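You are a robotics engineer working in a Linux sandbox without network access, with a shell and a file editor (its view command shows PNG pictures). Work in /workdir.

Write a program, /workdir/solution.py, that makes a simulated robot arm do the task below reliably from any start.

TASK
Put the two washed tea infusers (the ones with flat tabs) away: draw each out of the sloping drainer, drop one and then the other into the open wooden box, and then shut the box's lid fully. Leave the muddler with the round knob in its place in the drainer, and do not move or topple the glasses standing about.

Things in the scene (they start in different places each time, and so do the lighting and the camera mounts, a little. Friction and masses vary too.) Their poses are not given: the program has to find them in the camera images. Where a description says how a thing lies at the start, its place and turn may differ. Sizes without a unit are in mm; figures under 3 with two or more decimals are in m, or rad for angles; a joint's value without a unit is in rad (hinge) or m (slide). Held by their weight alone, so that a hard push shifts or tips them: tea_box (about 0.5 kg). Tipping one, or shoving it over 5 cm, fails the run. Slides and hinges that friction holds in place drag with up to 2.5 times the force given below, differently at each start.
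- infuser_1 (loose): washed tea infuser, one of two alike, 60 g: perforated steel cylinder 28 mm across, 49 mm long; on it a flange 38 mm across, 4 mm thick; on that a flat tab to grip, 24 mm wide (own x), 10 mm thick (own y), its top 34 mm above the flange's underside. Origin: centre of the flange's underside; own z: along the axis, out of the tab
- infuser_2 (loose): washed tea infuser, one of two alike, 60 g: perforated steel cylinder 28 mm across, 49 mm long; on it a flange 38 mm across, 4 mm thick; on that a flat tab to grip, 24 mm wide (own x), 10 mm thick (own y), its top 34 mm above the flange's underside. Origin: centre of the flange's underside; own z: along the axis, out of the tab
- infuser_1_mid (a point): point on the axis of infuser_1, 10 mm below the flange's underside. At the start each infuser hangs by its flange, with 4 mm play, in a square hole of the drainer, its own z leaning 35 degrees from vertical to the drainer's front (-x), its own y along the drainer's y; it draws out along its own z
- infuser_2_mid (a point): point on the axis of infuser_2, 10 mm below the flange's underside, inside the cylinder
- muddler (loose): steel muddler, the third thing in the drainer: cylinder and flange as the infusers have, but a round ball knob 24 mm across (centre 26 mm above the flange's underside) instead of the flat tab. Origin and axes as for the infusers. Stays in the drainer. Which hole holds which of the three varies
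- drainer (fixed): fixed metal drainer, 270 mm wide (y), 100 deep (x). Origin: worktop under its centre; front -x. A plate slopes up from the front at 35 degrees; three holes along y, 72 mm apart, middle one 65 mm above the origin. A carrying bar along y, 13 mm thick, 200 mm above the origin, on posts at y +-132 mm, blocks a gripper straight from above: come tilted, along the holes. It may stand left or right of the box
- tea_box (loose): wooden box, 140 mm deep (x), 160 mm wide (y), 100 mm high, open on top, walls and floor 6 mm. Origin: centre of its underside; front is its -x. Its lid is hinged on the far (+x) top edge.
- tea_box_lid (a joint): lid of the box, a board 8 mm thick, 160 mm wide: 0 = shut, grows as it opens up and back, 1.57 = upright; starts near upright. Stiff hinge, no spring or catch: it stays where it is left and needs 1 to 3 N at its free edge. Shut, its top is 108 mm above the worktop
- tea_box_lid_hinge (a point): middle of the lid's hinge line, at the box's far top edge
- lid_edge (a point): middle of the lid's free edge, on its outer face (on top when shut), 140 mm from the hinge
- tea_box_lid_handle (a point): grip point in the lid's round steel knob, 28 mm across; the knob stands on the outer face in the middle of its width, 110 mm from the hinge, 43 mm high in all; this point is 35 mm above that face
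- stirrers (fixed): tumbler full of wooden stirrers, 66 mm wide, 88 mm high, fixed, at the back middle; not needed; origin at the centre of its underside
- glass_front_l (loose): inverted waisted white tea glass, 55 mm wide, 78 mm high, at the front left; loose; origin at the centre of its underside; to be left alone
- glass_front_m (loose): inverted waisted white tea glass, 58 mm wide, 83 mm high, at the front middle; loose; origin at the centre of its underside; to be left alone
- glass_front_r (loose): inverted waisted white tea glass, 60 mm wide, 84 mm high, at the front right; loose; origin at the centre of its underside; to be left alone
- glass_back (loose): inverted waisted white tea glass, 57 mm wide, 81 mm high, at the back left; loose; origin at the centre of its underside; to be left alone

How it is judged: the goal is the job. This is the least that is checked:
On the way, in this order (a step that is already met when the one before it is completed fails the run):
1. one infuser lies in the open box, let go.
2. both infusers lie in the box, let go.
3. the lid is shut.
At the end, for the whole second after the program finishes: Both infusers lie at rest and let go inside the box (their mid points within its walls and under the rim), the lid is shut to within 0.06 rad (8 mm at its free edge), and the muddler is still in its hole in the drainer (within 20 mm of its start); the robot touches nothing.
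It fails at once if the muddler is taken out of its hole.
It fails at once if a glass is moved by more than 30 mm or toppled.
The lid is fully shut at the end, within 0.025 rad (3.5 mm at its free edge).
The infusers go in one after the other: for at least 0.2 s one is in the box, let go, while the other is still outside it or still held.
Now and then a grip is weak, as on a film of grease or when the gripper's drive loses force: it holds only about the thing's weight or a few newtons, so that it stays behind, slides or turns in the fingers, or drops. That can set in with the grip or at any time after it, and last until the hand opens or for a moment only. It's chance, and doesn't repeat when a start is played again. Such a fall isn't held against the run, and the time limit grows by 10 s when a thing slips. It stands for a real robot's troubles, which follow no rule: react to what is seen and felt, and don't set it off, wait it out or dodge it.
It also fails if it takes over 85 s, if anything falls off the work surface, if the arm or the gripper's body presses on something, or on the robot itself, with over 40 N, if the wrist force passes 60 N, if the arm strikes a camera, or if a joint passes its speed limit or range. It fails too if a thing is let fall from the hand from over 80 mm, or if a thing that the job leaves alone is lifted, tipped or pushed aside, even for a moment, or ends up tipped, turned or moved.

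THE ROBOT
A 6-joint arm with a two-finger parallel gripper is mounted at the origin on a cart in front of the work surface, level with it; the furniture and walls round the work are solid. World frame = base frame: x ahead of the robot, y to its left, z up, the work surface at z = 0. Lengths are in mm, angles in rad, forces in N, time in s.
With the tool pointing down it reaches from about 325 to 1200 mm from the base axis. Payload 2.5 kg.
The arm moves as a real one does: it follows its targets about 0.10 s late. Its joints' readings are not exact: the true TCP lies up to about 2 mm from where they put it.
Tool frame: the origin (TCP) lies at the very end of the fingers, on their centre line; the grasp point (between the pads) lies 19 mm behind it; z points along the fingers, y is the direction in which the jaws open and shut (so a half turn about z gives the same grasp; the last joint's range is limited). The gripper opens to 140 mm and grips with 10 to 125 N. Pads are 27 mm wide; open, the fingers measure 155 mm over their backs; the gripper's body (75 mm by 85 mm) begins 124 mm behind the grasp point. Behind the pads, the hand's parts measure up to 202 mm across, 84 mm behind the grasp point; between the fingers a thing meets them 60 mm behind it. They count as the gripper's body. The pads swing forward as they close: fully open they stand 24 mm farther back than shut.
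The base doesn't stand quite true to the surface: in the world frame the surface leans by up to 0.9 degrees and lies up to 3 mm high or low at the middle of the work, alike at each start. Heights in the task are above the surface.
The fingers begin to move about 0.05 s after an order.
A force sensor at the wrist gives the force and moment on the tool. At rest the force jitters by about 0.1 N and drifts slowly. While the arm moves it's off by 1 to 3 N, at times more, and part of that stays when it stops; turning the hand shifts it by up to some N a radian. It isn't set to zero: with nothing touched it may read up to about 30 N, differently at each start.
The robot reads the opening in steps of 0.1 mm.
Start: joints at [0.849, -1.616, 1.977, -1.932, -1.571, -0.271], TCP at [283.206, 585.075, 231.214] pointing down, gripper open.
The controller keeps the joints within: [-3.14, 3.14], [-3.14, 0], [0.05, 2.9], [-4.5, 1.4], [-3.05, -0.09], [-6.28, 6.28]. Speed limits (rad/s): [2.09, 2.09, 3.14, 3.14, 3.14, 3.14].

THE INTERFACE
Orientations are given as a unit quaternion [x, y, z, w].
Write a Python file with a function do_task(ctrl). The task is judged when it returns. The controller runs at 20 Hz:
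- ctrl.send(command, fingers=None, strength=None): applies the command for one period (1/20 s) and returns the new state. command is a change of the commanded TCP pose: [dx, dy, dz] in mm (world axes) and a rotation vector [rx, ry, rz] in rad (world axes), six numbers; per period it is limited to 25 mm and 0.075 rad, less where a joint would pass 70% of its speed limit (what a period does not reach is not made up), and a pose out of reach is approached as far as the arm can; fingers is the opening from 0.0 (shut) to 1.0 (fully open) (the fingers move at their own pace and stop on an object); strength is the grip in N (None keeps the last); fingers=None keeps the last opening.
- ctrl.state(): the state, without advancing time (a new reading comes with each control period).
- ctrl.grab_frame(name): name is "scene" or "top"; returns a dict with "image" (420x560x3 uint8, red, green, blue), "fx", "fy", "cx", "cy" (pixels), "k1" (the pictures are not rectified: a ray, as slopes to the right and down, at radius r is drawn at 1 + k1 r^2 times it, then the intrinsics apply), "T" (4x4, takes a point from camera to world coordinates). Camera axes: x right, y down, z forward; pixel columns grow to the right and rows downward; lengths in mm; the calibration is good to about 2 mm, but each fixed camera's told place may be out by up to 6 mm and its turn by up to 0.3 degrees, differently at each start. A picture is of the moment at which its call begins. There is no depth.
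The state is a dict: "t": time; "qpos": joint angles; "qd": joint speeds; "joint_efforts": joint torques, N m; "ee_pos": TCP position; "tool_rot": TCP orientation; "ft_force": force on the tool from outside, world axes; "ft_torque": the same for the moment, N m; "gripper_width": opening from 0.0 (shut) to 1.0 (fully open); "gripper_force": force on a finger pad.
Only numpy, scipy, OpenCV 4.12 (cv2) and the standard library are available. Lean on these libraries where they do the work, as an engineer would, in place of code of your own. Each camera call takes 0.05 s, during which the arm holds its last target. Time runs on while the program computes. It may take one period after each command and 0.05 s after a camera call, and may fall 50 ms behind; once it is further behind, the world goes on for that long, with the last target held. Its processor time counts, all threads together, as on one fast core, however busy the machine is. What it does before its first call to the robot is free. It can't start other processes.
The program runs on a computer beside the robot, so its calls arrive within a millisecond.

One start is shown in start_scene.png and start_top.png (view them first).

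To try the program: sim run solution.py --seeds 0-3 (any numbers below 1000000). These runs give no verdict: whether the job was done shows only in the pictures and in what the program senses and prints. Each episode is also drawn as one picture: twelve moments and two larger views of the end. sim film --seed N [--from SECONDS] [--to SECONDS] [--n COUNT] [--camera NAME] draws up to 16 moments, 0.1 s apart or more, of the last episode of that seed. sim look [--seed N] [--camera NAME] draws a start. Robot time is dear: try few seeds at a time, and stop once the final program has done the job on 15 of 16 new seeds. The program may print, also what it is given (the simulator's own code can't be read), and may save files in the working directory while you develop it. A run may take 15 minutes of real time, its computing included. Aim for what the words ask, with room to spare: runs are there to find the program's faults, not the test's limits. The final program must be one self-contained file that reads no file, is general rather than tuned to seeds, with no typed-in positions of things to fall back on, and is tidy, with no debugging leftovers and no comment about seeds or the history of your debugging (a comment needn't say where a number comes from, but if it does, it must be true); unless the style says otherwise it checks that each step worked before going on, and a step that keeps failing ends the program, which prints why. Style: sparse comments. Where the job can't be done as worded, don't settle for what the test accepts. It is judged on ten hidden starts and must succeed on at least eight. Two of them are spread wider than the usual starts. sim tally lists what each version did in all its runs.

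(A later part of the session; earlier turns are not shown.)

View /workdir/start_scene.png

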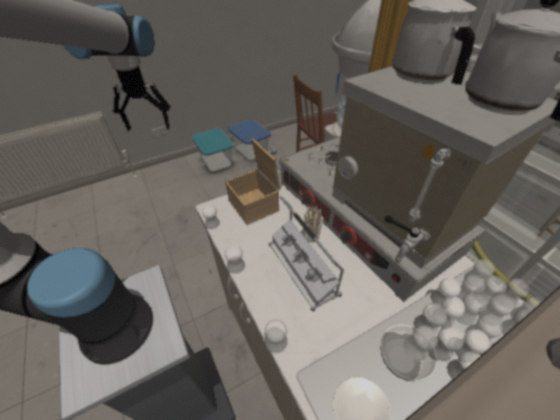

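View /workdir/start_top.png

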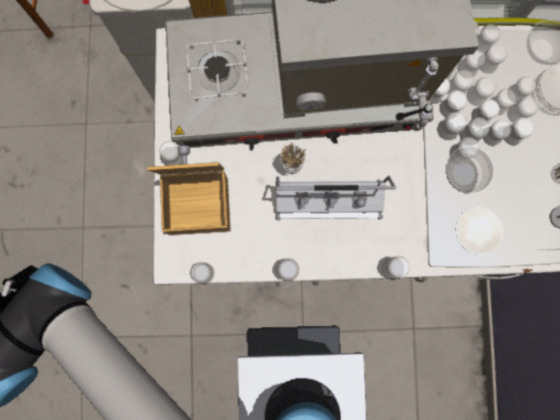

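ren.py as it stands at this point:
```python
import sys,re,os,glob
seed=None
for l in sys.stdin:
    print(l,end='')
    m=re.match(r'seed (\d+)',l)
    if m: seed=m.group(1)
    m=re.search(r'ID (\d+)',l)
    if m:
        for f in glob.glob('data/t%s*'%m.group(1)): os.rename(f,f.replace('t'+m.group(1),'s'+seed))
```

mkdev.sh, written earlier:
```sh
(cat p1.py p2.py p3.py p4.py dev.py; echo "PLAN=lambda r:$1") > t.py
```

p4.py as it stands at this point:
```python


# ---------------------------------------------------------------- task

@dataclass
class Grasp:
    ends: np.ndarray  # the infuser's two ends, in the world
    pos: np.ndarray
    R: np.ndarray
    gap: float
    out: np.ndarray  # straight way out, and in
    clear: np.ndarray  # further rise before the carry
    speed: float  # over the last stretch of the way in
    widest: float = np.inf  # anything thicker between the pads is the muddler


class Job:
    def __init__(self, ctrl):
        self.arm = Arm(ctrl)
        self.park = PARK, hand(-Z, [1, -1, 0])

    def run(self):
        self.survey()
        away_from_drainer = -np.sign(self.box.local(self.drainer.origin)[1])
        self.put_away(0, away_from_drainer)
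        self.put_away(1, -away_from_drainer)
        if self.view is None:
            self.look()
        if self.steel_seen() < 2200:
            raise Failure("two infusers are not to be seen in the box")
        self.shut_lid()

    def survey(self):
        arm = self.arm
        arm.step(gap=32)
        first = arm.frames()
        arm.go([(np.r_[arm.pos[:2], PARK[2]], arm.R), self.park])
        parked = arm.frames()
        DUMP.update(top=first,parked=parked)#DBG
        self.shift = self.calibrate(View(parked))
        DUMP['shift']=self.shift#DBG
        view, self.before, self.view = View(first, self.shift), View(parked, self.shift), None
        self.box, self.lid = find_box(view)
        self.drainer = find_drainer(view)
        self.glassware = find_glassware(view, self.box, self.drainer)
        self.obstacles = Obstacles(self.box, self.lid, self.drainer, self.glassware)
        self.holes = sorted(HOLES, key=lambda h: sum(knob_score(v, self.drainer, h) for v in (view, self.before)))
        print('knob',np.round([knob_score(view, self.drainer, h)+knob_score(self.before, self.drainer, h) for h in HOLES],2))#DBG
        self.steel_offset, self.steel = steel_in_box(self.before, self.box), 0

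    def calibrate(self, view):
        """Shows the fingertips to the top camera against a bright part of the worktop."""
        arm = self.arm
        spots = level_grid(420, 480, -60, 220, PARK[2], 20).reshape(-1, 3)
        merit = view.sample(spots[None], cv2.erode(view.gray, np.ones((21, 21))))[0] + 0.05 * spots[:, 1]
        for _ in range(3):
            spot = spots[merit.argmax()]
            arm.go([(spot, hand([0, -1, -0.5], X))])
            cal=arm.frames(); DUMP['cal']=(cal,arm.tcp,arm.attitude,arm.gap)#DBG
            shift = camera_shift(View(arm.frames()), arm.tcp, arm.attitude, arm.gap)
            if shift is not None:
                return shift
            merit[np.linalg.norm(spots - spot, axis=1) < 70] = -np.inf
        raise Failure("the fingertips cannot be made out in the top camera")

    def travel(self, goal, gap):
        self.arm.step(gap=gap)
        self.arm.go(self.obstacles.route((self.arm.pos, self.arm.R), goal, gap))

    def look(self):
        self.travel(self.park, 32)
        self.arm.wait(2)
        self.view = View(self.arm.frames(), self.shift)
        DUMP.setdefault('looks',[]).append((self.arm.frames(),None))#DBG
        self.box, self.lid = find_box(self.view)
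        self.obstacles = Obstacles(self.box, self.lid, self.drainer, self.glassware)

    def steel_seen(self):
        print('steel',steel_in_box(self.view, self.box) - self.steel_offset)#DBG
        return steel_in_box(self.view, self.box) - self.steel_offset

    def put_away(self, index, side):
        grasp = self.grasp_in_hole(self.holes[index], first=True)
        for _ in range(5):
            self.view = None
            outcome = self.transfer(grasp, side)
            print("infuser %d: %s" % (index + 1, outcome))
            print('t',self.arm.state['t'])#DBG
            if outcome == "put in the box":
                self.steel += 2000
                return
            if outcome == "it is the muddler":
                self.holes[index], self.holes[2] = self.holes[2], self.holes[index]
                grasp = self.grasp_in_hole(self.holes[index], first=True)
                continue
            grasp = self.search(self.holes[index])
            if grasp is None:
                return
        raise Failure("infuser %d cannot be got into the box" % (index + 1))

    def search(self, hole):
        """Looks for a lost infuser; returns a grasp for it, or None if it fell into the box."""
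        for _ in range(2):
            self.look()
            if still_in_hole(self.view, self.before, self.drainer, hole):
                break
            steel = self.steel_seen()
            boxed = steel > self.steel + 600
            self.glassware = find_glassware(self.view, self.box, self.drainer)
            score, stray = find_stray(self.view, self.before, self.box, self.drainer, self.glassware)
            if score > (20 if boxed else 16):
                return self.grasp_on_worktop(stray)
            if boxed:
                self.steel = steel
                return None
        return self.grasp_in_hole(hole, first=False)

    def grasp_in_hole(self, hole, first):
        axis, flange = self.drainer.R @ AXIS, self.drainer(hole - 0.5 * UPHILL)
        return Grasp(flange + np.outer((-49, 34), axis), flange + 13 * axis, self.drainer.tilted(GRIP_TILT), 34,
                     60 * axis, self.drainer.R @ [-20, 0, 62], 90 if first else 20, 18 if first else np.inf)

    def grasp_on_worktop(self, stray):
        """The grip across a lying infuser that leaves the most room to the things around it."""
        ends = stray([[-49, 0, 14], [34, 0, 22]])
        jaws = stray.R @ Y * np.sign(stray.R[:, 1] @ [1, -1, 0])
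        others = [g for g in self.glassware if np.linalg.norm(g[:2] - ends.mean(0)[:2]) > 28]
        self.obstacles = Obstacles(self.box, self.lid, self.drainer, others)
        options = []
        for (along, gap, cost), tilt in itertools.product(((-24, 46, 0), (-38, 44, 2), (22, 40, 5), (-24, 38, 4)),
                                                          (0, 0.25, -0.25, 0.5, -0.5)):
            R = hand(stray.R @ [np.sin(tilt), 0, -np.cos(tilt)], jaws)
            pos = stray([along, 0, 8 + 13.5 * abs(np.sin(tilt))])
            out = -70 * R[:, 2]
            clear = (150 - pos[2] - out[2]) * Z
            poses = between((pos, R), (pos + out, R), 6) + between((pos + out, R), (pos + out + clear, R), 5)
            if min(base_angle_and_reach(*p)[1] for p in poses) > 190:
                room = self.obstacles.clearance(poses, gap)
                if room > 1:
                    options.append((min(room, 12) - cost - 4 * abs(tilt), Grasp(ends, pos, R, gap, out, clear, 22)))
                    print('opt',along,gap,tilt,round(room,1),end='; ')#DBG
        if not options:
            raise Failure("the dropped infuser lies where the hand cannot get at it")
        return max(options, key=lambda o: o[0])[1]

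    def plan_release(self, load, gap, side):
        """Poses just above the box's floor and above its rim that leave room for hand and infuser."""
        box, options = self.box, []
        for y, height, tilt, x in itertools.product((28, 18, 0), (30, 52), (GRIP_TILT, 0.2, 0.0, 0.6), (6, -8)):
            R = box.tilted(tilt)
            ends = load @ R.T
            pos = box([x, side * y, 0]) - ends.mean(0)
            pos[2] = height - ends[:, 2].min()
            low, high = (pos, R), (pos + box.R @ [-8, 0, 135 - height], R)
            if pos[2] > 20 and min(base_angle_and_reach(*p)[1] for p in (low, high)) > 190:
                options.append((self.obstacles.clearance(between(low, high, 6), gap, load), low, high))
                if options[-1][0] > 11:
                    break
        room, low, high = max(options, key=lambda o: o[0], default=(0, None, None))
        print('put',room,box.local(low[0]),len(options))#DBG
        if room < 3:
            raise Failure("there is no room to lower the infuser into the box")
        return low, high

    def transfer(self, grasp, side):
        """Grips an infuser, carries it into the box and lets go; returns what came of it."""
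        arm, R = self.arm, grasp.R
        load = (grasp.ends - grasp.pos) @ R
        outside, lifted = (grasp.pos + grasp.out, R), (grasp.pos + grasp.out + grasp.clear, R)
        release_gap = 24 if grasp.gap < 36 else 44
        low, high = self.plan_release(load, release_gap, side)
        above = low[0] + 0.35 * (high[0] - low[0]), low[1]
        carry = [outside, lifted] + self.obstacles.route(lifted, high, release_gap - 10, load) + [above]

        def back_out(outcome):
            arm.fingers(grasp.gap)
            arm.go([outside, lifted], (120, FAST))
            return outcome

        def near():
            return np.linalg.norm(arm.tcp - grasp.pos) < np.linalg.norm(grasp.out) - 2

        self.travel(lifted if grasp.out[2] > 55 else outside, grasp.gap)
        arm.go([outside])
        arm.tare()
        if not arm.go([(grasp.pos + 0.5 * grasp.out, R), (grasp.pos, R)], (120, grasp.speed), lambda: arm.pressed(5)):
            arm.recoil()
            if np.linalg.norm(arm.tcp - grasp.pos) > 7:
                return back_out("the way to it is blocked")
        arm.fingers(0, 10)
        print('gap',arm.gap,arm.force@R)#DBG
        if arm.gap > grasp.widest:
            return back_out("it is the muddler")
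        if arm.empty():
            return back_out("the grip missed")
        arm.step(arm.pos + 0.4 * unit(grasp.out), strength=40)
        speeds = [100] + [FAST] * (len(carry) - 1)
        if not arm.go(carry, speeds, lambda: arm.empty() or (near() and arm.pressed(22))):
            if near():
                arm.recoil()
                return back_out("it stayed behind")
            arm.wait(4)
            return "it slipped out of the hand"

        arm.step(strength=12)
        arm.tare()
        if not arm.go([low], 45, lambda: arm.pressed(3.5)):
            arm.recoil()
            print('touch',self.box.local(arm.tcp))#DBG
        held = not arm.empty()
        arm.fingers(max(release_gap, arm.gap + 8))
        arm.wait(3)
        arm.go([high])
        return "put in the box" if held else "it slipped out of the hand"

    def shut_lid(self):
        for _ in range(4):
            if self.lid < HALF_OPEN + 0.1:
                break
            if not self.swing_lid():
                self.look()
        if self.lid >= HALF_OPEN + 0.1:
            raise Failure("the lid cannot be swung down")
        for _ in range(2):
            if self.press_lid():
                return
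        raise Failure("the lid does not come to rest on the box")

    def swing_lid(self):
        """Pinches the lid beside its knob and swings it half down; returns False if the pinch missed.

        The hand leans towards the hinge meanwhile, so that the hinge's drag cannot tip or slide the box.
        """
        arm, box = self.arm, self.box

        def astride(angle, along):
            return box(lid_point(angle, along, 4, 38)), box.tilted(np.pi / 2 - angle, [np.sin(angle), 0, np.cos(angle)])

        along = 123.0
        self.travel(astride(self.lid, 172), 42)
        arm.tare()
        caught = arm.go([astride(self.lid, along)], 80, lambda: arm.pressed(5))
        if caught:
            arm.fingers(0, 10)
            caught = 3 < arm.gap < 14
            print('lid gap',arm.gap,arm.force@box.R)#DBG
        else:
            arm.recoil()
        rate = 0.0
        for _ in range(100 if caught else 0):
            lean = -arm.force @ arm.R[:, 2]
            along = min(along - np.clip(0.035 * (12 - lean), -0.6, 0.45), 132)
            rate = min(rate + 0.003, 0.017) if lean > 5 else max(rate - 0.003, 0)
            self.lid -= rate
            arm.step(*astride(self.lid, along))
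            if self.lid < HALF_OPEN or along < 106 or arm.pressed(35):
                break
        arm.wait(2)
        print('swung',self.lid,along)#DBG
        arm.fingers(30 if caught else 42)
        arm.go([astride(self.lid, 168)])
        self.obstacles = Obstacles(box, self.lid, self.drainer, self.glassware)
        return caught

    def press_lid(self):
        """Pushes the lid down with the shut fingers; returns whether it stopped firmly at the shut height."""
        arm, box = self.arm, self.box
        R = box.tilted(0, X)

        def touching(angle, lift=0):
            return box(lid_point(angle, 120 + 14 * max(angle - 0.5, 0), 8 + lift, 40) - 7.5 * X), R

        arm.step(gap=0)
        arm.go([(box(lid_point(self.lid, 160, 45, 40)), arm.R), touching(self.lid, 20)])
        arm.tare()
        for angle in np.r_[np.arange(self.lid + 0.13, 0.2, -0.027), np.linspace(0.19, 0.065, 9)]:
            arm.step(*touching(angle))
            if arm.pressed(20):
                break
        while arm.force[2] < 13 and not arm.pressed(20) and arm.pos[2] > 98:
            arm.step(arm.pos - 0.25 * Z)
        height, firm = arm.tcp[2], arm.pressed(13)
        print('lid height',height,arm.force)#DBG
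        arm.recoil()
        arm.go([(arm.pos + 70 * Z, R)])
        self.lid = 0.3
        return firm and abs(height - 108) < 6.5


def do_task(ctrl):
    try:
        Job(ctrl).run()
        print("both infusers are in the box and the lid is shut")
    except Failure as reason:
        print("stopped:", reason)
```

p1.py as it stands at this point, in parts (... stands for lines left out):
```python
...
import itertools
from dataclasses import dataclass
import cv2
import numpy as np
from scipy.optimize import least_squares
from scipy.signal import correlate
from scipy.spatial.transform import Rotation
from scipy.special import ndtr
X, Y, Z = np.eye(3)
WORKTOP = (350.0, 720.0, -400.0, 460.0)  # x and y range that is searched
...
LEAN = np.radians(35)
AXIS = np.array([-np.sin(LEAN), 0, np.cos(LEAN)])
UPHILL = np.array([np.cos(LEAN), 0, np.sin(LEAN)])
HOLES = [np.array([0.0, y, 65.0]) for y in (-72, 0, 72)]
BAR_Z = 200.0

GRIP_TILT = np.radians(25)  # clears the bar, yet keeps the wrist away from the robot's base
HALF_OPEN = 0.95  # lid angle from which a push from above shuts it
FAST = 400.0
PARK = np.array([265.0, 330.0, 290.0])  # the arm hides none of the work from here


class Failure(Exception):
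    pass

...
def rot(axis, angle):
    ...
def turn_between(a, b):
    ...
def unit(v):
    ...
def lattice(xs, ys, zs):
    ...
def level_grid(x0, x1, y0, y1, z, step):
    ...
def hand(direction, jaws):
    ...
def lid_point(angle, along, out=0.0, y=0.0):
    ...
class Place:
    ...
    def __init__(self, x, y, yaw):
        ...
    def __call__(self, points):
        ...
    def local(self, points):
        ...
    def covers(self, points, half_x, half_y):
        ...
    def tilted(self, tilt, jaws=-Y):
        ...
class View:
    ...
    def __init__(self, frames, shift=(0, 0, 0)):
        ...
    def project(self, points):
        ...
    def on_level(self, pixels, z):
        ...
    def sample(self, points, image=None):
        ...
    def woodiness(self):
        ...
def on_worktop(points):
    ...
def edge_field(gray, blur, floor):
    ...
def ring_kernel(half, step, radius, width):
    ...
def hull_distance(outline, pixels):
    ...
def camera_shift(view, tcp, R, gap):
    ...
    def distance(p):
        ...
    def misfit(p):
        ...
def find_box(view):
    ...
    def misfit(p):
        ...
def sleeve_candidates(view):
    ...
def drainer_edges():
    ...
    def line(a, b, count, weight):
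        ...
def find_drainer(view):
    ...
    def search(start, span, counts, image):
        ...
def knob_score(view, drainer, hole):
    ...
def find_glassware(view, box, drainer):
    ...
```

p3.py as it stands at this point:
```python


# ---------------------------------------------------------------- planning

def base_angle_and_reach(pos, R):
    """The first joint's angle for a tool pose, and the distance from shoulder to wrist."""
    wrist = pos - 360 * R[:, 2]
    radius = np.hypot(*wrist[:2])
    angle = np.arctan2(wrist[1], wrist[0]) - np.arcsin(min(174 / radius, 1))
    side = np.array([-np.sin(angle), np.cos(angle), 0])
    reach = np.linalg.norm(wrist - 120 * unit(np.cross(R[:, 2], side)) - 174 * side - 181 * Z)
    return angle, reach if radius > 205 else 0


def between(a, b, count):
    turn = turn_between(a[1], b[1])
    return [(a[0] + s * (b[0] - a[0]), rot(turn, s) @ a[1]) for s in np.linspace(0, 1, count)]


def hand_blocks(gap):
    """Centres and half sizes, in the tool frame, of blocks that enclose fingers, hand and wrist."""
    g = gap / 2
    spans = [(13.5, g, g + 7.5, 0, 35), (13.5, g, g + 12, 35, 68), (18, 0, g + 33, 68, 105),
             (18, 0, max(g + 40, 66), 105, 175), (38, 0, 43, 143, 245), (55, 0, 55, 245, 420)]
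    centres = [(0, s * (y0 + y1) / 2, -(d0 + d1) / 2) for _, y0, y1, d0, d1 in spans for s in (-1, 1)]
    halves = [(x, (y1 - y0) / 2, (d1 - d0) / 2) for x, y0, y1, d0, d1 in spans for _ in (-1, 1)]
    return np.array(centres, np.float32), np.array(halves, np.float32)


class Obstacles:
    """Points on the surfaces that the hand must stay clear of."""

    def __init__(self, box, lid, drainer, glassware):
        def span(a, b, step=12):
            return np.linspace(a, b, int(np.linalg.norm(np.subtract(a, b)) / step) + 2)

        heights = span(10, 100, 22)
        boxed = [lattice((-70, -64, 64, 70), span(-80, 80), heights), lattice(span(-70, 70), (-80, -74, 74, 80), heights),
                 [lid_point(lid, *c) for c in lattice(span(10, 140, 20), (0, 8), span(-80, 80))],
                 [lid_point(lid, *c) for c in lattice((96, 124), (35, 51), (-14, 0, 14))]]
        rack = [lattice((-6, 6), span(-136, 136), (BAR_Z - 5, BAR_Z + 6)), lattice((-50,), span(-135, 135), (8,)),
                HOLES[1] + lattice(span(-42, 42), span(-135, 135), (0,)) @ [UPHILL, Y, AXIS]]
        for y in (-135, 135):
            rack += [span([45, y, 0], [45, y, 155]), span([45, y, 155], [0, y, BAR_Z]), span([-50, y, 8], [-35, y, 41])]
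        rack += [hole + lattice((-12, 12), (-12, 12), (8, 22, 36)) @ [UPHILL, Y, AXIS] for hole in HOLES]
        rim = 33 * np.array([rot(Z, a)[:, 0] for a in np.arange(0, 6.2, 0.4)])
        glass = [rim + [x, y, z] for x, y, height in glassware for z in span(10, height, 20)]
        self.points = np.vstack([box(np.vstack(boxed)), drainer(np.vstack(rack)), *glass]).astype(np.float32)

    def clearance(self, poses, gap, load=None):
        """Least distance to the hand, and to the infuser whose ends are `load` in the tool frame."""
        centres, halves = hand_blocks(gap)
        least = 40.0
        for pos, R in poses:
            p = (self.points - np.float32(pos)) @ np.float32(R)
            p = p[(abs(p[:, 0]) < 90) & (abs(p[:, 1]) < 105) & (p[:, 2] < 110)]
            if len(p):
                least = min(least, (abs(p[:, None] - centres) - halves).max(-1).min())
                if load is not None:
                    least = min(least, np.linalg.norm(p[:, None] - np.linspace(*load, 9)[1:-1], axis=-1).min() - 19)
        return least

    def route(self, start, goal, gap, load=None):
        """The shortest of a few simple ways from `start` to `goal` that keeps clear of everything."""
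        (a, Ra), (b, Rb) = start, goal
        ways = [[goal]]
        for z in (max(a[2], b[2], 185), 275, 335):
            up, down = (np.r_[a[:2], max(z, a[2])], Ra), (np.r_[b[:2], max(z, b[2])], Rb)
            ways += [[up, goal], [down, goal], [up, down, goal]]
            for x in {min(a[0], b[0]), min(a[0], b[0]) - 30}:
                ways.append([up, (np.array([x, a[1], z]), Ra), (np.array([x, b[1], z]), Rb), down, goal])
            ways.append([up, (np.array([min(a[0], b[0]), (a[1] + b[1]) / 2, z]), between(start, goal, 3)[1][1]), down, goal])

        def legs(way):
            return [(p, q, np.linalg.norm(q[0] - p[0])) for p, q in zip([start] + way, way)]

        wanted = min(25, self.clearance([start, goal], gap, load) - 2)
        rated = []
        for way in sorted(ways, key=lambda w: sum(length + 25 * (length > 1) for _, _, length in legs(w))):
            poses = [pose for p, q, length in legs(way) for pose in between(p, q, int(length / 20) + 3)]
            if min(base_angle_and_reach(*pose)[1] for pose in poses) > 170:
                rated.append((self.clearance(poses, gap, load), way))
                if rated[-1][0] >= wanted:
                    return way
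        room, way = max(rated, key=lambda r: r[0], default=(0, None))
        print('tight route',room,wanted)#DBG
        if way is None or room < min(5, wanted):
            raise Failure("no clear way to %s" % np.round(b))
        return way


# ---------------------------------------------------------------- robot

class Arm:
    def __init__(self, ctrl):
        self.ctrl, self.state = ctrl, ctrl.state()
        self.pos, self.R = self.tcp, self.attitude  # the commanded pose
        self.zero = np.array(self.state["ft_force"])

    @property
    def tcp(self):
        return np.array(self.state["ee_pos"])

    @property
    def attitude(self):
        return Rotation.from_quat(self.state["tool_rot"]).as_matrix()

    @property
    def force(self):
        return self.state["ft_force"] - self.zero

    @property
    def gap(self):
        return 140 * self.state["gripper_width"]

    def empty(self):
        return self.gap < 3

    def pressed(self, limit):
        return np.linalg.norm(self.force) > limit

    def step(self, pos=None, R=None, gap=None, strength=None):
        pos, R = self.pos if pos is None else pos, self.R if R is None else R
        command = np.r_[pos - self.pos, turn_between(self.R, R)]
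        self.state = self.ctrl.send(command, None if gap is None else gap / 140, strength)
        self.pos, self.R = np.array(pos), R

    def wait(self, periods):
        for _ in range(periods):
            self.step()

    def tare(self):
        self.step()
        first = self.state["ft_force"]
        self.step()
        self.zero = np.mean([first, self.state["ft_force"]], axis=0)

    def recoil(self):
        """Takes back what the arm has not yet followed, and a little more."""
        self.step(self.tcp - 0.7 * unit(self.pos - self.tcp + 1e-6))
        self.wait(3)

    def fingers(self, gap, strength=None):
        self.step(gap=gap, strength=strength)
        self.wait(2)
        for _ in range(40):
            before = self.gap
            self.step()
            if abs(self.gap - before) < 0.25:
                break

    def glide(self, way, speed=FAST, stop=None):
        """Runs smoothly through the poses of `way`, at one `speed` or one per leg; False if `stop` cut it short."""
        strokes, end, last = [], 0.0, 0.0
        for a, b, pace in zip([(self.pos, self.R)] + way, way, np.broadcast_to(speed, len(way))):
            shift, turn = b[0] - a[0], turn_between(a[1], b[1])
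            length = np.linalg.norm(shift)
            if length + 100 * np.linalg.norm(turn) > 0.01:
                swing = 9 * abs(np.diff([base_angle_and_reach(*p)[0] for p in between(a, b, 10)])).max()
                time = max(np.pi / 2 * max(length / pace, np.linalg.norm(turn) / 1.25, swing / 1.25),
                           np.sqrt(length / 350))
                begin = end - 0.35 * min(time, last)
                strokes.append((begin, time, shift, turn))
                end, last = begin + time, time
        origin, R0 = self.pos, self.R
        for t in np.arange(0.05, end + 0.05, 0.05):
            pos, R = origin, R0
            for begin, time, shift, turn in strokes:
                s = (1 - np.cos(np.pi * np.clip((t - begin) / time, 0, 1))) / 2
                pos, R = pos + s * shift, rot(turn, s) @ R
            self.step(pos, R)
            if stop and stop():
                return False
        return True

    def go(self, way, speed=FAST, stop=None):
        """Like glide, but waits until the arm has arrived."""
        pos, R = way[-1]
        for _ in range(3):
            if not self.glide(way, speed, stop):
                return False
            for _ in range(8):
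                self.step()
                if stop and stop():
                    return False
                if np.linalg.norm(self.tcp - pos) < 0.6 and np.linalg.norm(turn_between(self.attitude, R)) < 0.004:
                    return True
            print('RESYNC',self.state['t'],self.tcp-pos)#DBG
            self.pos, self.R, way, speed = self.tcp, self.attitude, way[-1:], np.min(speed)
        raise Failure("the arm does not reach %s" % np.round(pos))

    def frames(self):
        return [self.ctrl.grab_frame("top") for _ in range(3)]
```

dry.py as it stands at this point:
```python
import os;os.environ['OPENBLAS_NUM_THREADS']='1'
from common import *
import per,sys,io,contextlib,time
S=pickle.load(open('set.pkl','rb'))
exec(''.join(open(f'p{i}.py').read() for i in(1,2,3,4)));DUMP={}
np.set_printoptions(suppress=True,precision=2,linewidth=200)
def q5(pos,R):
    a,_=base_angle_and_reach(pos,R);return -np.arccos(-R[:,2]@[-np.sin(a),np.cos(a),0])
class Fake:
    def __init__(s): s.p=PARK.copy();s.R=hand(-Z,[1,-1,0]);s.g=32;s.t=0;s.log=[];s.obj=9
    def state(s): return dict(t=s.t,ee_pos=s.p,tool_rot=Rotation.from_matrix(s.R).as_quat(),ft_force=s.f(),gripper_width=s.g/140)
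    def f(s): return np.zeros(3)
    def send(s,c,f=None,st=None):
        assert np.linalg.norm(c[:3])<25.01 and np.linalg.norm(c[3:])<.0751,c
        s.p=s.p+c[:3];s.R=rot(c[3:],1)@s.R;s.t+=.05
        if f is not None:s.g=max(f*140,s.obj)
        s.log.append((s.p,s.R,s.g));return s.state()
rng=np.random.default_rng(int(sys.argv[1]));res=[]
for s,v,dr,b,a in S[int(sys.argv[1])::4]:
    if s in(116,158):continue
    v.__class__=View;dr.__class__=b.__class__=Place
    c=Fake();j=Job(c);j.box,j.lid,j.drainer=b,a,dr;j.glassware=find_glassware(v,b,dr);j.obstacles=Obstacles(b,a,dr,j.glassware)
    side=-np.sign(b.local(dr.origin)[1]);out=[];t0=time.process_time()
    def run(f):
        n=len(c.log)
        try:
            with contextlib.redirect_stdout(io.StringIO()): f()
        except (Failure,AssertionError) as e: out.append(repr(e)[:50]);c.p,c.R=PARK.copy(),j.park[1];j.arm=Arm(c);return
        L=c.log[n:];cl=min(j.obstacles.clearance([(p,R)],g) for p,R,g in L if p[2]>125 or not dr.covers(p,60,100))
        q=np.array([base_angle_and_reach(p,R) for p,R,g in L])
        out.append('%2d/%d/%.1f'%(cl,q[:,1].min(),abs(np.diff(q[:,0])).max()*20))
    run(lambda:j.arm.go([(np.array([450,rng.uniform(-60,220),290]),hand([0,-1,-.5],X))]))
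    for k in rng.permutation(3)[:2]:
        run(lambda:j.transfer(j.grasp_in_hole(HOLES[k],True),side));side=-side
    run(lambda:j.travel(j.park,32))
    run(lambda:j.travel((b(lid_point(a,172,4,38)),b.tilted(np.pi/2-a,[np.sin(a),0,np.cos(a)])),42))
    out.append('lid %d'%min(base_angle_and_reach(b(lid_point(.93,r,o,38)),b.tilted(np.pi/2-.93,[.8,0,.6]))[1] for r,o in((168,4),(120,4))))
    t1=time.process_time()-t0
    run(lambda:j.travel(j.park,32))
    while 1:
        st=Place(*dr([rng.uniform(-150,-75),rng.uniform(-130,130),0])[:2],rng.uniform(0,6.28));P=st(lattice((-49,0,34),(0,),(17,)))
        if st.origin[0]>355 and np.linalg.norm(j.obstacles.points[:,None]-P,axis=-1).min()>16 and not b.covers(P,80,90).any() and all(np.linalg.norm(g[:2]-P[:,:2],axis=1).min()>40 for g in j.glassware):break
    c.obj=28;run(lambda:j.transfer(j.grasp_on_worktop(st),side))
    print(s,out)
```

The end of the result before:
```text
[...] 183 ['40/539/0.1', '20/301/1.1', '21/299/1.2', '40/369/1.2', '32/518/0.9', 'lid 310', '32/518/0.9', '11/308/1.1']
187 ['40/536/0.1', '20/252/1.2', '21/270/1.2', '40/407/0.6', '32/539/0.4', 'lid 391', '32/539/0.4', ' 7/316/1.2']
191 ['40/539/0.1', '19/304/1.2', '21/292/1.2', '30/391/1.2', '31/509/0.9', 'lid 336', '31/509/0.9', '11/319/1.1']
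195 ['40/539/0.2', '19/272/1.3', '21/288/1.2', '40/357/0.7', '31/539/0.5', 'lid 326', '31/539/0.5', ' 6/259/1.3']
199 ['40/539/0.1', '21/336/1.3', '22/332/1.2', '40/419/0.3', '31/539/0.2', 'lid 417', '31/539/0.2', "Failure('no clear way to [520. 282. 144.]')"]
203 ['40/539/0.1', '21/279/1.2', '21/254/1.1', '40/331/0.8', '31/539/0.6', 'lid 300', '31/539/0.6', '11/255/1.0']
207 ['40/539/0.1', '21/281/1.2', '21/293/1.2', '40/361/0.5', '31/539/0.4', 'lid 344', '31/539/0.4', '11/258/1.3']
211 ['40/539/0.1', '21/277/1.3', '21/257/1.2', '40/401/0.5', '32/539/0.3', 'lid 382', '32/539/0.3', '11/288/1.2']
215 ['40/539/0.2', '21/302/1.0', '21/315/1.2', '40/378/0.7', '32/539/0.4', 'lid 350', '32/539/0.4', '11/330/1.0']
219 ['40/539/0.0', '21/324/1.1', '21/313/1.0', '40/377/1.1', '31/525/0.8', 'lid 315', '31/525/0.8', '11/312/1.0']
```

```bash
cd /workdir; python3 - <<'E'
s=open('p4.py').read()
s=s.replace('''        self.travel(lifted if grasp.out[2] > 55 else outside, grasp.gap)
        arm.go([outside])
''','''        self.travel(lifted, grasp.gap, then=[outside])
''')
s=s.replace('''    def travel(self, goal, gap):
        self.arm.step(gap=gap)
        self.arm.go(self.obstacles.route((self.arm.pos, self.arm.R), goal, gap))''','''    def travel(self, goal, gap, then=()):
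        self.arm.step(gap=gap)
        self.arm.go(self.obstacles.route((self.arm.pos, self.arm.R), goal, gap) + list(then))''')
a=s.index("    def shut_lid");b=s.index("        along = 123.0")
s=s[:a]+'''    def shut_lid(self):
        for _ in range(4):
            if not self.swing_lid():
                self.look()
            elif self.lid < 1.12:
                break
        else:
            raise Failure("the lid cannot be swung down")
        if not any(self.press_lid() for _ in range(2)):
            raise Failure("the lid does not come to rest on the box")

    def swing_lid(self):
        """Pinches the lid beside its knob and swings it half down; returns False if the pinch missed.

        The hand leans towards the hinge meanwhile, so that the hinge's drag cannot tip or slide the box.
        """
        arm, box = self.arm, self.box

        def astride(angle, along):
            jaws = [np.sin(angle), 0, np.cos(angle)]
            return box(lid_point(angle, along, 4, self.lid_y)), box.tilted(np.pi / 2 - angle, jaws)

        for final, self.lid_y in itertools.product((0.95, 1.1), (39, -39)):
            if base_angle_and_reach(*astride(final, 175))[1] > 200:
                break
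'''+s[b:]
s=s.replace("self.lid < HALF_OPEN or","self.lid < final or").replace("astride(self.lid, 168)","astride(self.lid, 160)")
s=s.replace("8 + lift, 40)","8 + lift, self.lid_y)").replace("lid_point(self.lid, 160, 45, 40)","lid_point(self.lid, 158, 45, self.lid_y)")
open('p4.py','w').write(s)
s=open('p1.py').read()
s=s.replace("HALF_OPEN = 0.95  # lid angle from which a push from above shuts it\n","")
open('p1.py','w').write(s)
s=open('p3.py').read()
s=s.replace("ways += [[up, goal], [down, goal], [up, down, goal]]","ways += [[up, goal], [down, goal], [up, down, goal], [up, (down[0], Ra), down, goal]]")
open('p3.py','w').write(s)
s=open('dry.py').read()
s=s.replace("if s in(116,158):continue","if s in(116,158):continue\n    if len(sys.argv)>2 and s not in (8,151,199,182,214,109,173):continue")
s=s.replace("out.append('lid %d'%min(base_angle_and_reach(b(lid_point(.93,r,o,38)),b.tilted(np.pi/2-.93,[.8,0,.6]))[1] for r,o in((168,4),(120,4))))","out.append([int(base_angle_and_reach(b(lid_point(f,175,4,y)),b.tilted(np.pi/2-f,[.8,0,.6]))[1]) for f in(.95,1.1) for y in(39,-39)])")
a=s.index("    while 1:");b=s.index("    print(s,out)")
s=s[:a]+"    for _ in range(8):\n"+"".join("    "+l+"\n" for l in s[a:b].splitlines())+"        run(lambda:j.travel(j.park,32));out.pop()\n"+s[b:]
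s=s.replace("repr(e)[:50]","repr(e)[9:40]+str(np.round([*st.origin[:2],np.arctan2(st.R[1,0],st.R[0,0])],1))")
open('dry.py','w').write(s)
E
for i in 0 1 2 3; do timeout 900 python3 dry.py $i x > dry$i.log 2>&1 & done; wait; cat dry?.log
```

```text
8 ['40/539/0.1', '21/249/1.2', '17/298/1.2', '36/372/0.8', '31/539/0.5', [359, 335, 438, 418], '31/539/0.5', ' 9/379/1.2', '11/230/1.1', '11/210/1.3', '11/287/1.1', ' 7/230/1.0', '11/274/1.2', 'no clear way to [514. 165. 129.[ 416.4 -154.8   -2.7]', '10/301/1.2']
109 ['40/539/0.1', '22/241/1.2', '21/231/1.3', '32/320/1.3', '32/519/0.9', [322, 339, 377, 393], '32/519/0.9', '12/198/0.9', ' 7/264/1.2', '11/229/1.0', '12/198/0.7', 'the dropped infuser lies where [365.  291.6   2.7]', '12/198/0.8', '10/247/1.1', '12/292/1.0']
173 ['40/539/0.1', '21/263/1.2', '21/247/1.0', '35/330/1.3', '31/501/1.0', [321, 341, 385, 403], '31/501/1.0', '11/217/1.2', '10/199/1.0', '11/275/0.9', '11/217/1.1', 'the dropped infuser lies where [364.4 -10.1  -0.2]', 'the dropped infuser lies where [391.5 -20.7   1.2]', '11/247/0.8', ' 9/190/0.8']
182 ['40/539/0.1', '22/219/1.3', '21/208/1.3', '40/305/1.3', '32/456/1.1', [0, 346, 365, 378], '32/456/1.1', '16/190/1.2', '11/279/0.9', '10/240/1.2', 'the dropped infuser lies where [387.8 239.7   0.7]', '11/214/1.1', '11/279/1.2', ' 9/236/1.2', '10/240/1.2']
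214 ['31/539/0.1', '21/233/1.2', '21/209/1.2', '40/299/0.9', '32/535/0.7', [306, 289, 376, 356], '32/535/0.7', '11/217/1.1', '18/213/1.1', '11/192/1.1', '18/213/1.0', '11/364/1.2', '17/213/1.0', '11/217/1.1', '11/217/1.1']
151 ['40/508/0.2', '21/257/0.7', '21/255/1.0', '27/425/1.2', '31/496/0.9', [395, 434, 467, 502], '31/496/0.9', 'no clear way to [ 565. -244.  1[395.9 143.9   1.8]', 'no clear way to [ 558. -245.  1[392.6  76.    1.8]', 'no clear way to [ 591. -242.  1[365.  125.5  -2.6]', 'no clear way to [ 558. -245.  1[378.3  95.4   0.2]', 'no clear way to [ 558. -245.  1[390.5 137.1   1.3]', 'no clear way to [ 591. -242.  1[393.5  72.6  -1.1]', 'no clear way to [ 558. -245.  1[375.3  91.4  -0.8]', 'no clear way to [ 558. -245.  1[363.6 120.1   1.7]']
199 ['40/539/0.0', '21/336/1.3', '22/332/1.2', '40/419/0.3', '31/539/0.2', [439, 389, 502, 458], '31/539/0.2', 'no clear way to [520. 282. 144.[ 500.1 -204.3    1.1]', '11/375/1.0', ' 8/375/0.8', '11/381/0.9', ' 7/367/1.1', 'no clear way to [520. 282. 144.[514.9 -35.   -0.2]', ' 9/390/1.2', '11/375/1.0']
```

```bash
cd /workdir; sed -i 's/for z in (max(a\[2\], b\[2\], 185), 275, 335):/for z in sorted({max(a[2], b[2], level) for level in (150, 185, 275, 335)}):/; s/up, down = (np.r_\[a\[:2\], max(z, a\[2\])\], Ra), (np.r_\[b\[:2\], max(z, b\[2\])\], Rb)/up, down = (np.r_[a[:2], z], Ra), (np.r_[b[:2], z], Rb)/' p3.py; sed -n '/def route/,/^# ---/p' p3.py; for i in 0 1 2 3; do timeout 900 python3 dry.py $i x > dry$i.log 2>&1 & done; wait; cat dry?.log
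sh mkdev.sh "[]"; sim run t.py --seeds 300-305 | python3 ren.py
```

```text
    def route(self, start, goal, gap, load=None):
        """The shortest of a few simple ways from `start` to `goal` that keeps clear of everything."""
        (a, Ra), (b, Rb) = start, goal
        ways = [[goal]]
        for z in sorted({max(a[2], b[2], level) for level in (150, 185, 275, 335)}):
            up, down = (np.r_[a[:2], z], Ra), (np.r_[b[:2], z], Rb)
            ways += [[up, goal], [down, goal], [up, down, goal], [up, (down[0], Ra), down, goal]]
            for x in {min(a[0], b[0]), min(a[0], b[0]) - 30}:
                ways.append([up, (np.array([x, a[1], z]), Ra), (np.array([x, b[1], z]), Rb), down, goal])
            ways.append([up, (np.array([min(a[0], b[0]), (a[1] + b[1]) / 2, z]), between(start, goal, 3)[1][1]), down, goal])

        def legs(way):
            return [(p, q, np.linalg.norm(q[0] - p[0])) for p, q in zip([start] + way, way)]

        wanted = min(25, self.clearance([start, goal], gap, load) - 2)
        rated = []
        for way in sorted(ways, key=lambda w: sum(length + 25 * (length > 1) for _, _, length in legs(w))):
            poses = [pose for p, q, length in legs(way) for pose in between(p, q, int(length / 20) + 3)]
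            if min(base_angle_and_reach(*pose)[1] for pose in poses) > 170:
                rated.append((self.clearance(poses, gap, load), way))
                if rated[-1][0] >= wanted:
                    return way
        room, way = max(rated, key=lambda r: r[0], default=(0, None))
        print('tight route',room,wanted)#DBG
        if way is None or room < min(5, wanted):
            raise Failure("no clear way to %s" % np.round(b))
        return way


# ---------------------------------------------------------------- robot
8 ['40/539/0.1', '21/249/1.2', '17/298/1.2', '36/372/0.8', '31/539/0.5', [359, 335, 438, 418], '31/539/0.5', ' 9/353/1.2', '11/230/1.1', '11/210/1.3', '11/287/1.1', ' 7/230/1.0', '11/274/1.2', '11/330/1.2', '11/301/1.2']
109 ['40/539/0.1', '22/241/1.2', '21/231/1.3', '32/320/1.3', '32/519/0.9', [322, 339, 377, 393], '32/519/0.9', '12/198/0.9', ' 7/264/1.2', '11/229/1.0', '12/198/0.7', 'the dropped infuser lies where [365.  291.6   2.7]', '12/198/0.8', '10/247/1.1', '12/292/1.0']
173 ['40/539/0.1', '21/263/1.2', '21/247/1.0', '35/330/1.3', '31/501/1.0', [321, 341, 385, 403], '31/501/1.0', '11/217/1.2', '10/199/1.0', '11/275/0.9', '11/217/1.1', 'the dropped infuser lies where [364.4 -10.1  -0.2]', 'the dropped infuser lies where [391.5 -20.7   1.2]', '11/247/0.8', ' 9/190/0.8']
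182 ['40/539/0.1', '22/219/1.3', '21/208/1.3', '40/305/1.3', '32/456/1.1', [0, 346, 365, 378], '32/456/1.1', '16/190/1.2', '11/279/0.9', '10/240/1.2', 'the dropped infuser lies where [387.8 239.7   0.7]', '11/214/1.1', '11/279/1.2', ' 9/236/1.2', '10/240/1.2']
214 ['31/539/0.1', '21/233/1.2', '21/209/1.2', '40/299/0.9', '32/535/0.7', [306, 289, 376, 356], '32/535/0.7', '11/217/1.1', '18/213/1.1', '11/192/1.1', '18/213/1.0', '11/364/1.2', '17/213/1.0', '11/217/1.1', '11/217/1.1']
151 ['40/508/0.2', '21/257/0.7', '21/255/1.0', '29/425/1.2', '31/496/0.9', [395, 434, 467, 502], '31/496/0.9', '10/339/1.3', 'no clear way to [ 558. -245.  1[392.6  76.    1.8]', '11/312/1.2', 'no clear way to [ 558. -245.  1[378.3  95.4   0.2]', 'no clear way to [ 558. -245.  1[390.5 137.1   1.3]', '11/299/0.9', 'no clear way to [ 558. -245.  1[375.3  91.4  -0.8]', 'no clear way to [ 558. -245.  1[363.6 120.1   1.7]']
199 ['40/539/0.0', '21/336/1.3', '22/332/1.2', '40/419/0.3', '31/539/0.2', [439, 389, 502, 458], '31/539/0.2', '11/316/1.1', '11/375/1.0', '11/371/0.8', '11/381/1.0', '10/356/1.1', '11/332/1.1', ' 9/378/1.2', '11/368/1.2']
seed 300: ran (50.81 s, 0.96 s of it while the program computed)
  peaks (forces smoothed over 0.04 s; joint_speed as a share of its limit): {'wrist_N': 16.74, 'joint_speed': 0.58}
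  printed:
    plan []
    shift [ 1.74 -0.36 -0.88] 0.75 0.0
    box [ 539.62 -201.03    0.06    1.53   -1.35] 0.26 [13.6 13.6 13.6]
    dr [  0.49 525.72 183.22  -0.06] [0.45 0.43 0.43]
    knob [1.11 1.23 0.67]
    put 21.999989 [ -5.76 -28.    80.79] 1
    gap 9.379999999999999 [-0.51  0.5   0.04]
    weak 9.3333 8.609164506196976 9.52
    infuser 1: it stayed behind
    t 11.0833
    box [ 539.68 -201.02    0.06    1.53   -1.35] 0.26 [13. 13. 13.]
    hole 0.9 put 21.999992 [ -5.76 -28.    80.79] 1
    gap 9.379999999999999 [-1.49  0.58 -5.6 ]
    infuser 1: put in the box
    t 25.0083
    put 21.999989 [-5.76 28.   80.79] 1
    gap 9.379999999999999 [-0.27  0.37 -1.13]
    infuser 2: put in the box
    t 34.4583
    box [ 539.75 -201.16    0.06    1.53   -1.39] 0.25 [13.2 13.2 13.2]
    steel 3752
    lid gap 7.419999999999999 [-0.22 -0.04 -0.21]
    swung 0.9456274260532094 120.842805696033
    lid height 110.67123093957734 [-3.91  2.86 15.67]
    both infusers are in the box and the lid is shut
    ID 3152834
seed 301: ran (39.17 s, 0.62 s of it while the program computed)
  peaks (forces smoothed over 0.04 s; joint_speed as a share of its limit): {'wrist_N': 16.22, 'joint_speed': 0.58}
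  printed:
    plan []
    shift [ 2.7   6.29 -0.54] 0.96 0.03
    box [ 493.1  -212.78   -0.13    1.45   -0.99] 0.25 [13.1 13.1 13.1]
    dr [  0.57 556.48 201.09   0.14] [0.5  0.3  0.19]
    knob [0.1  0.19 1.96]
    put 21.999985 [ -5.76 -28.    80.79] 1
    gap 9.379999999999999 [-0.3  -0.28 -0.94]
    infuser 1: put in the box
    t 14.1667
    put 21.999992 [-5.76 28.   80.79] 1
    gap 9.379999999999999 [ 0.06 -0.45 -0.66]
    infuser 2: put in the box
    t 23.1167
    box [ 492.79 -212.71   -0.13    1.45   -0.98] 0.26 [13.2 13.2 13.2]
    steel 4112
    lid gap 7.419999999999999 [-0.58  0.16  0.17]
    swung 0.947713493542419 120.58052410802402
    lid height 110.81823683576143 [-4.25  2.98 15.1 ]
    both infusers are in the box and the lid is shut
    ID 3190851
seed 302: ran (40.61 s, 0.61 s of it while the program computed)
  peaks (forces smoothed over 0.04 s; joint_speed as a share of its limit): {'wrist_N': 16.82, 'joint_speed': 0.55}
  printed:
    plan []
    shift [-6.63  1.72 -0.49] 0.94 0.01
    box [ 561.87 -190.68    0.07    1.4    -1.34] 0.27 [15. 15. 15.]
    dr [  0.51 511.44  55.01   0.03] [0.45 0.36 0.15]
    knob [2.36 1.19 0.54]
    put 21.999989 [ -5.76 -28.    80.79] 1
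    gap 9.379999999999999 [-1.01  0.2  -2.77]
    infuser 1: put in the box
    t 15.4083
    put 18.420967 [-5.76 28.   80.79] 1
    gap 9.379999999999999 [-1.06 -0.71 -3.83]
    infuser 2: put in the box
    t 24.4083
    box [ 562.04 -190.71    0.07    1.4    -1.35] 0.28 [14.7 14.7 14.7]
    steel 3244
    lid gap 7.2799999999999985 [-1.1  -0.48 -1.22]
    swung 0.9489170792744079 121.37924283790764
    lid height 110.55738033917089 [-5.18  3.14 15.24]
    both infusers are in the box and the lid is shut
    ID 3307511
seed 303: ran (38.56 s, 0.71 s of it while the program computed)
  peaks (forces smoothed over 0.04 s; joint_speed as a share of its limit): {'wrist_N': 15.99, 'joint_speed': 0.58}
  printed:
    plan []
    shift [-7.39 -0.28 -0.55] 0.93 0.0
    box [ 510.52 -176.5     0.1     1.43   -1.38] 0.26 [12.9 12.9 12.9]
    dr [  0.6  506.17  89.98  -0.06] [0.53 0.35 0.17]
    knob [0.95 0.78 1.91]
    put 22.0 [ -5.76 -28.    80.79] 1
    gap 9.379999999999999 [-0.71 -0.01 -2.52]
    infuser 1: put in the box
    t 14.4583
    put 21.999996 [-5.76 28.   80.79] 1
    gap 9.379999999999999 [-0.77 -0.24 -3.11]
    weak 17.5083 9.828651398420334 9.52
    infuser 2: put in the box
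    t 22.3583
    box [ 510.37 -176.61    0.1     1.43   -1.42] 0.27 [13.3 13.3 13.3]
    steel 3756
    lid gap 7.559999999999998 [-0.18  0.41  0.49]
    swung 0.946798010986108 120.61905123288571
    lid height 110.5920892870187 [-3.9   2.29 15.21]
    both infusers are in the box and the lid is shut
    ID 3299830
seed 304: ran (39.58 s, 0.78 s of it while the program computed)
  peaks (forces smoothed over 0.04 s; joint_speed as a share of its limit): {'wrist_N': 18.45, 'joint_speed': 0.6}
  printed:
    plan []
    shift [ 2.52 -7.93 -0.84] 0.72 0.01
    box [499.97 226.02  -0.15   1.53  -1.43] 0.29 [17.4 17.4 17.4]
    dr [  0.54 480.41 -52.02   0.03] [0.5  0.25 0.23]
    knob [1.77 0.61 0.4 ]
    put 21.999985 [-5.76 28.   80.79] 1
    gap 9.379999999999999 [-0.62 -0.51 -1.27]
    infuser 1: put in the box
    t 15.2833
    put 21.999989 [ -5.76 -28.    80.79] 1
    gap 9.379999999999999 [-0.62 -0.33 -2.11]
    infuser 2: put in the box
    t 24.6333
    box [500.02 226.04  -0.15   1.53  -1.46] 0.28 [16.9 16.9 16.9]
    steel 3860
    lid gap 7.419999999999999 [-0.34  0.02  0.31]
    swung 0.9434328417278148 121.57696969938291
    lid height 107.52705375692129 [-6.99 -0.54 16.21]
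    both infusers are in the box and the lid is shut
    ID 3111092
seed 305: ran (39.3 s, 0.7 s of it while the program computed)
  peaks (forces smoothed over 0.04 s; joint_speed as a share of its limit): {'wrist_N': 15.85, 'joint_speed': 0.59}
  printed:
    plan []
    shift [-1.19 -7.25 -0.57] 0.94 0.0
    box [ 497.74 -207.19    0.01    1.32   -1.44] 0.23 [16.  26.8 16. ]
    dr [  0.5  477.5  145.98   0.04] [0.47 0.27 0.27]
    knob [0.86 2.66 0.57]
    put 21.999985 [ -5.76 -28.    80.79] 1
    gap 9.379999999999999 [-1.73  0.67 -5.  ]
    infuser 1: put in the box
    t 15.2
    put 22.0 [-5.76 28.   80.79] 1
    gap 9.379999999999999 [-2.35 -0.37 -7.61]
    infuser 2: put in the box
    t 23.55
    box [ 497.72 -207.28    0.01    1.32   -1.46] 0.21 [15.3 15.3 15.3]
    steel 3668
    lid gap 7.419999999999999 [0.06 0.24 0.48]
    swung 0.9497682062418237 120.90358213481638
    lid height 110.84632600857147 [-4.32  3.28 14.25]
    both infusers are in the box and the lid is shut
    ID 3174766
seed 300 drawn, picture: /workdir/pics/film_35_300.png
seed 301 drawn, picture: /workdir/pics/film_35_301.png
seed 302 drawn, picture: /workdir/pics/film_35_302.png
seed 303 drawn, picture: /workdir/pics/film_35_303.png
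seed 304 drawn, picture: /workdir/pics/film_35_304.png
seed 305 drawn, picture: /workdir/pics/film_35_305.png
6 run
```

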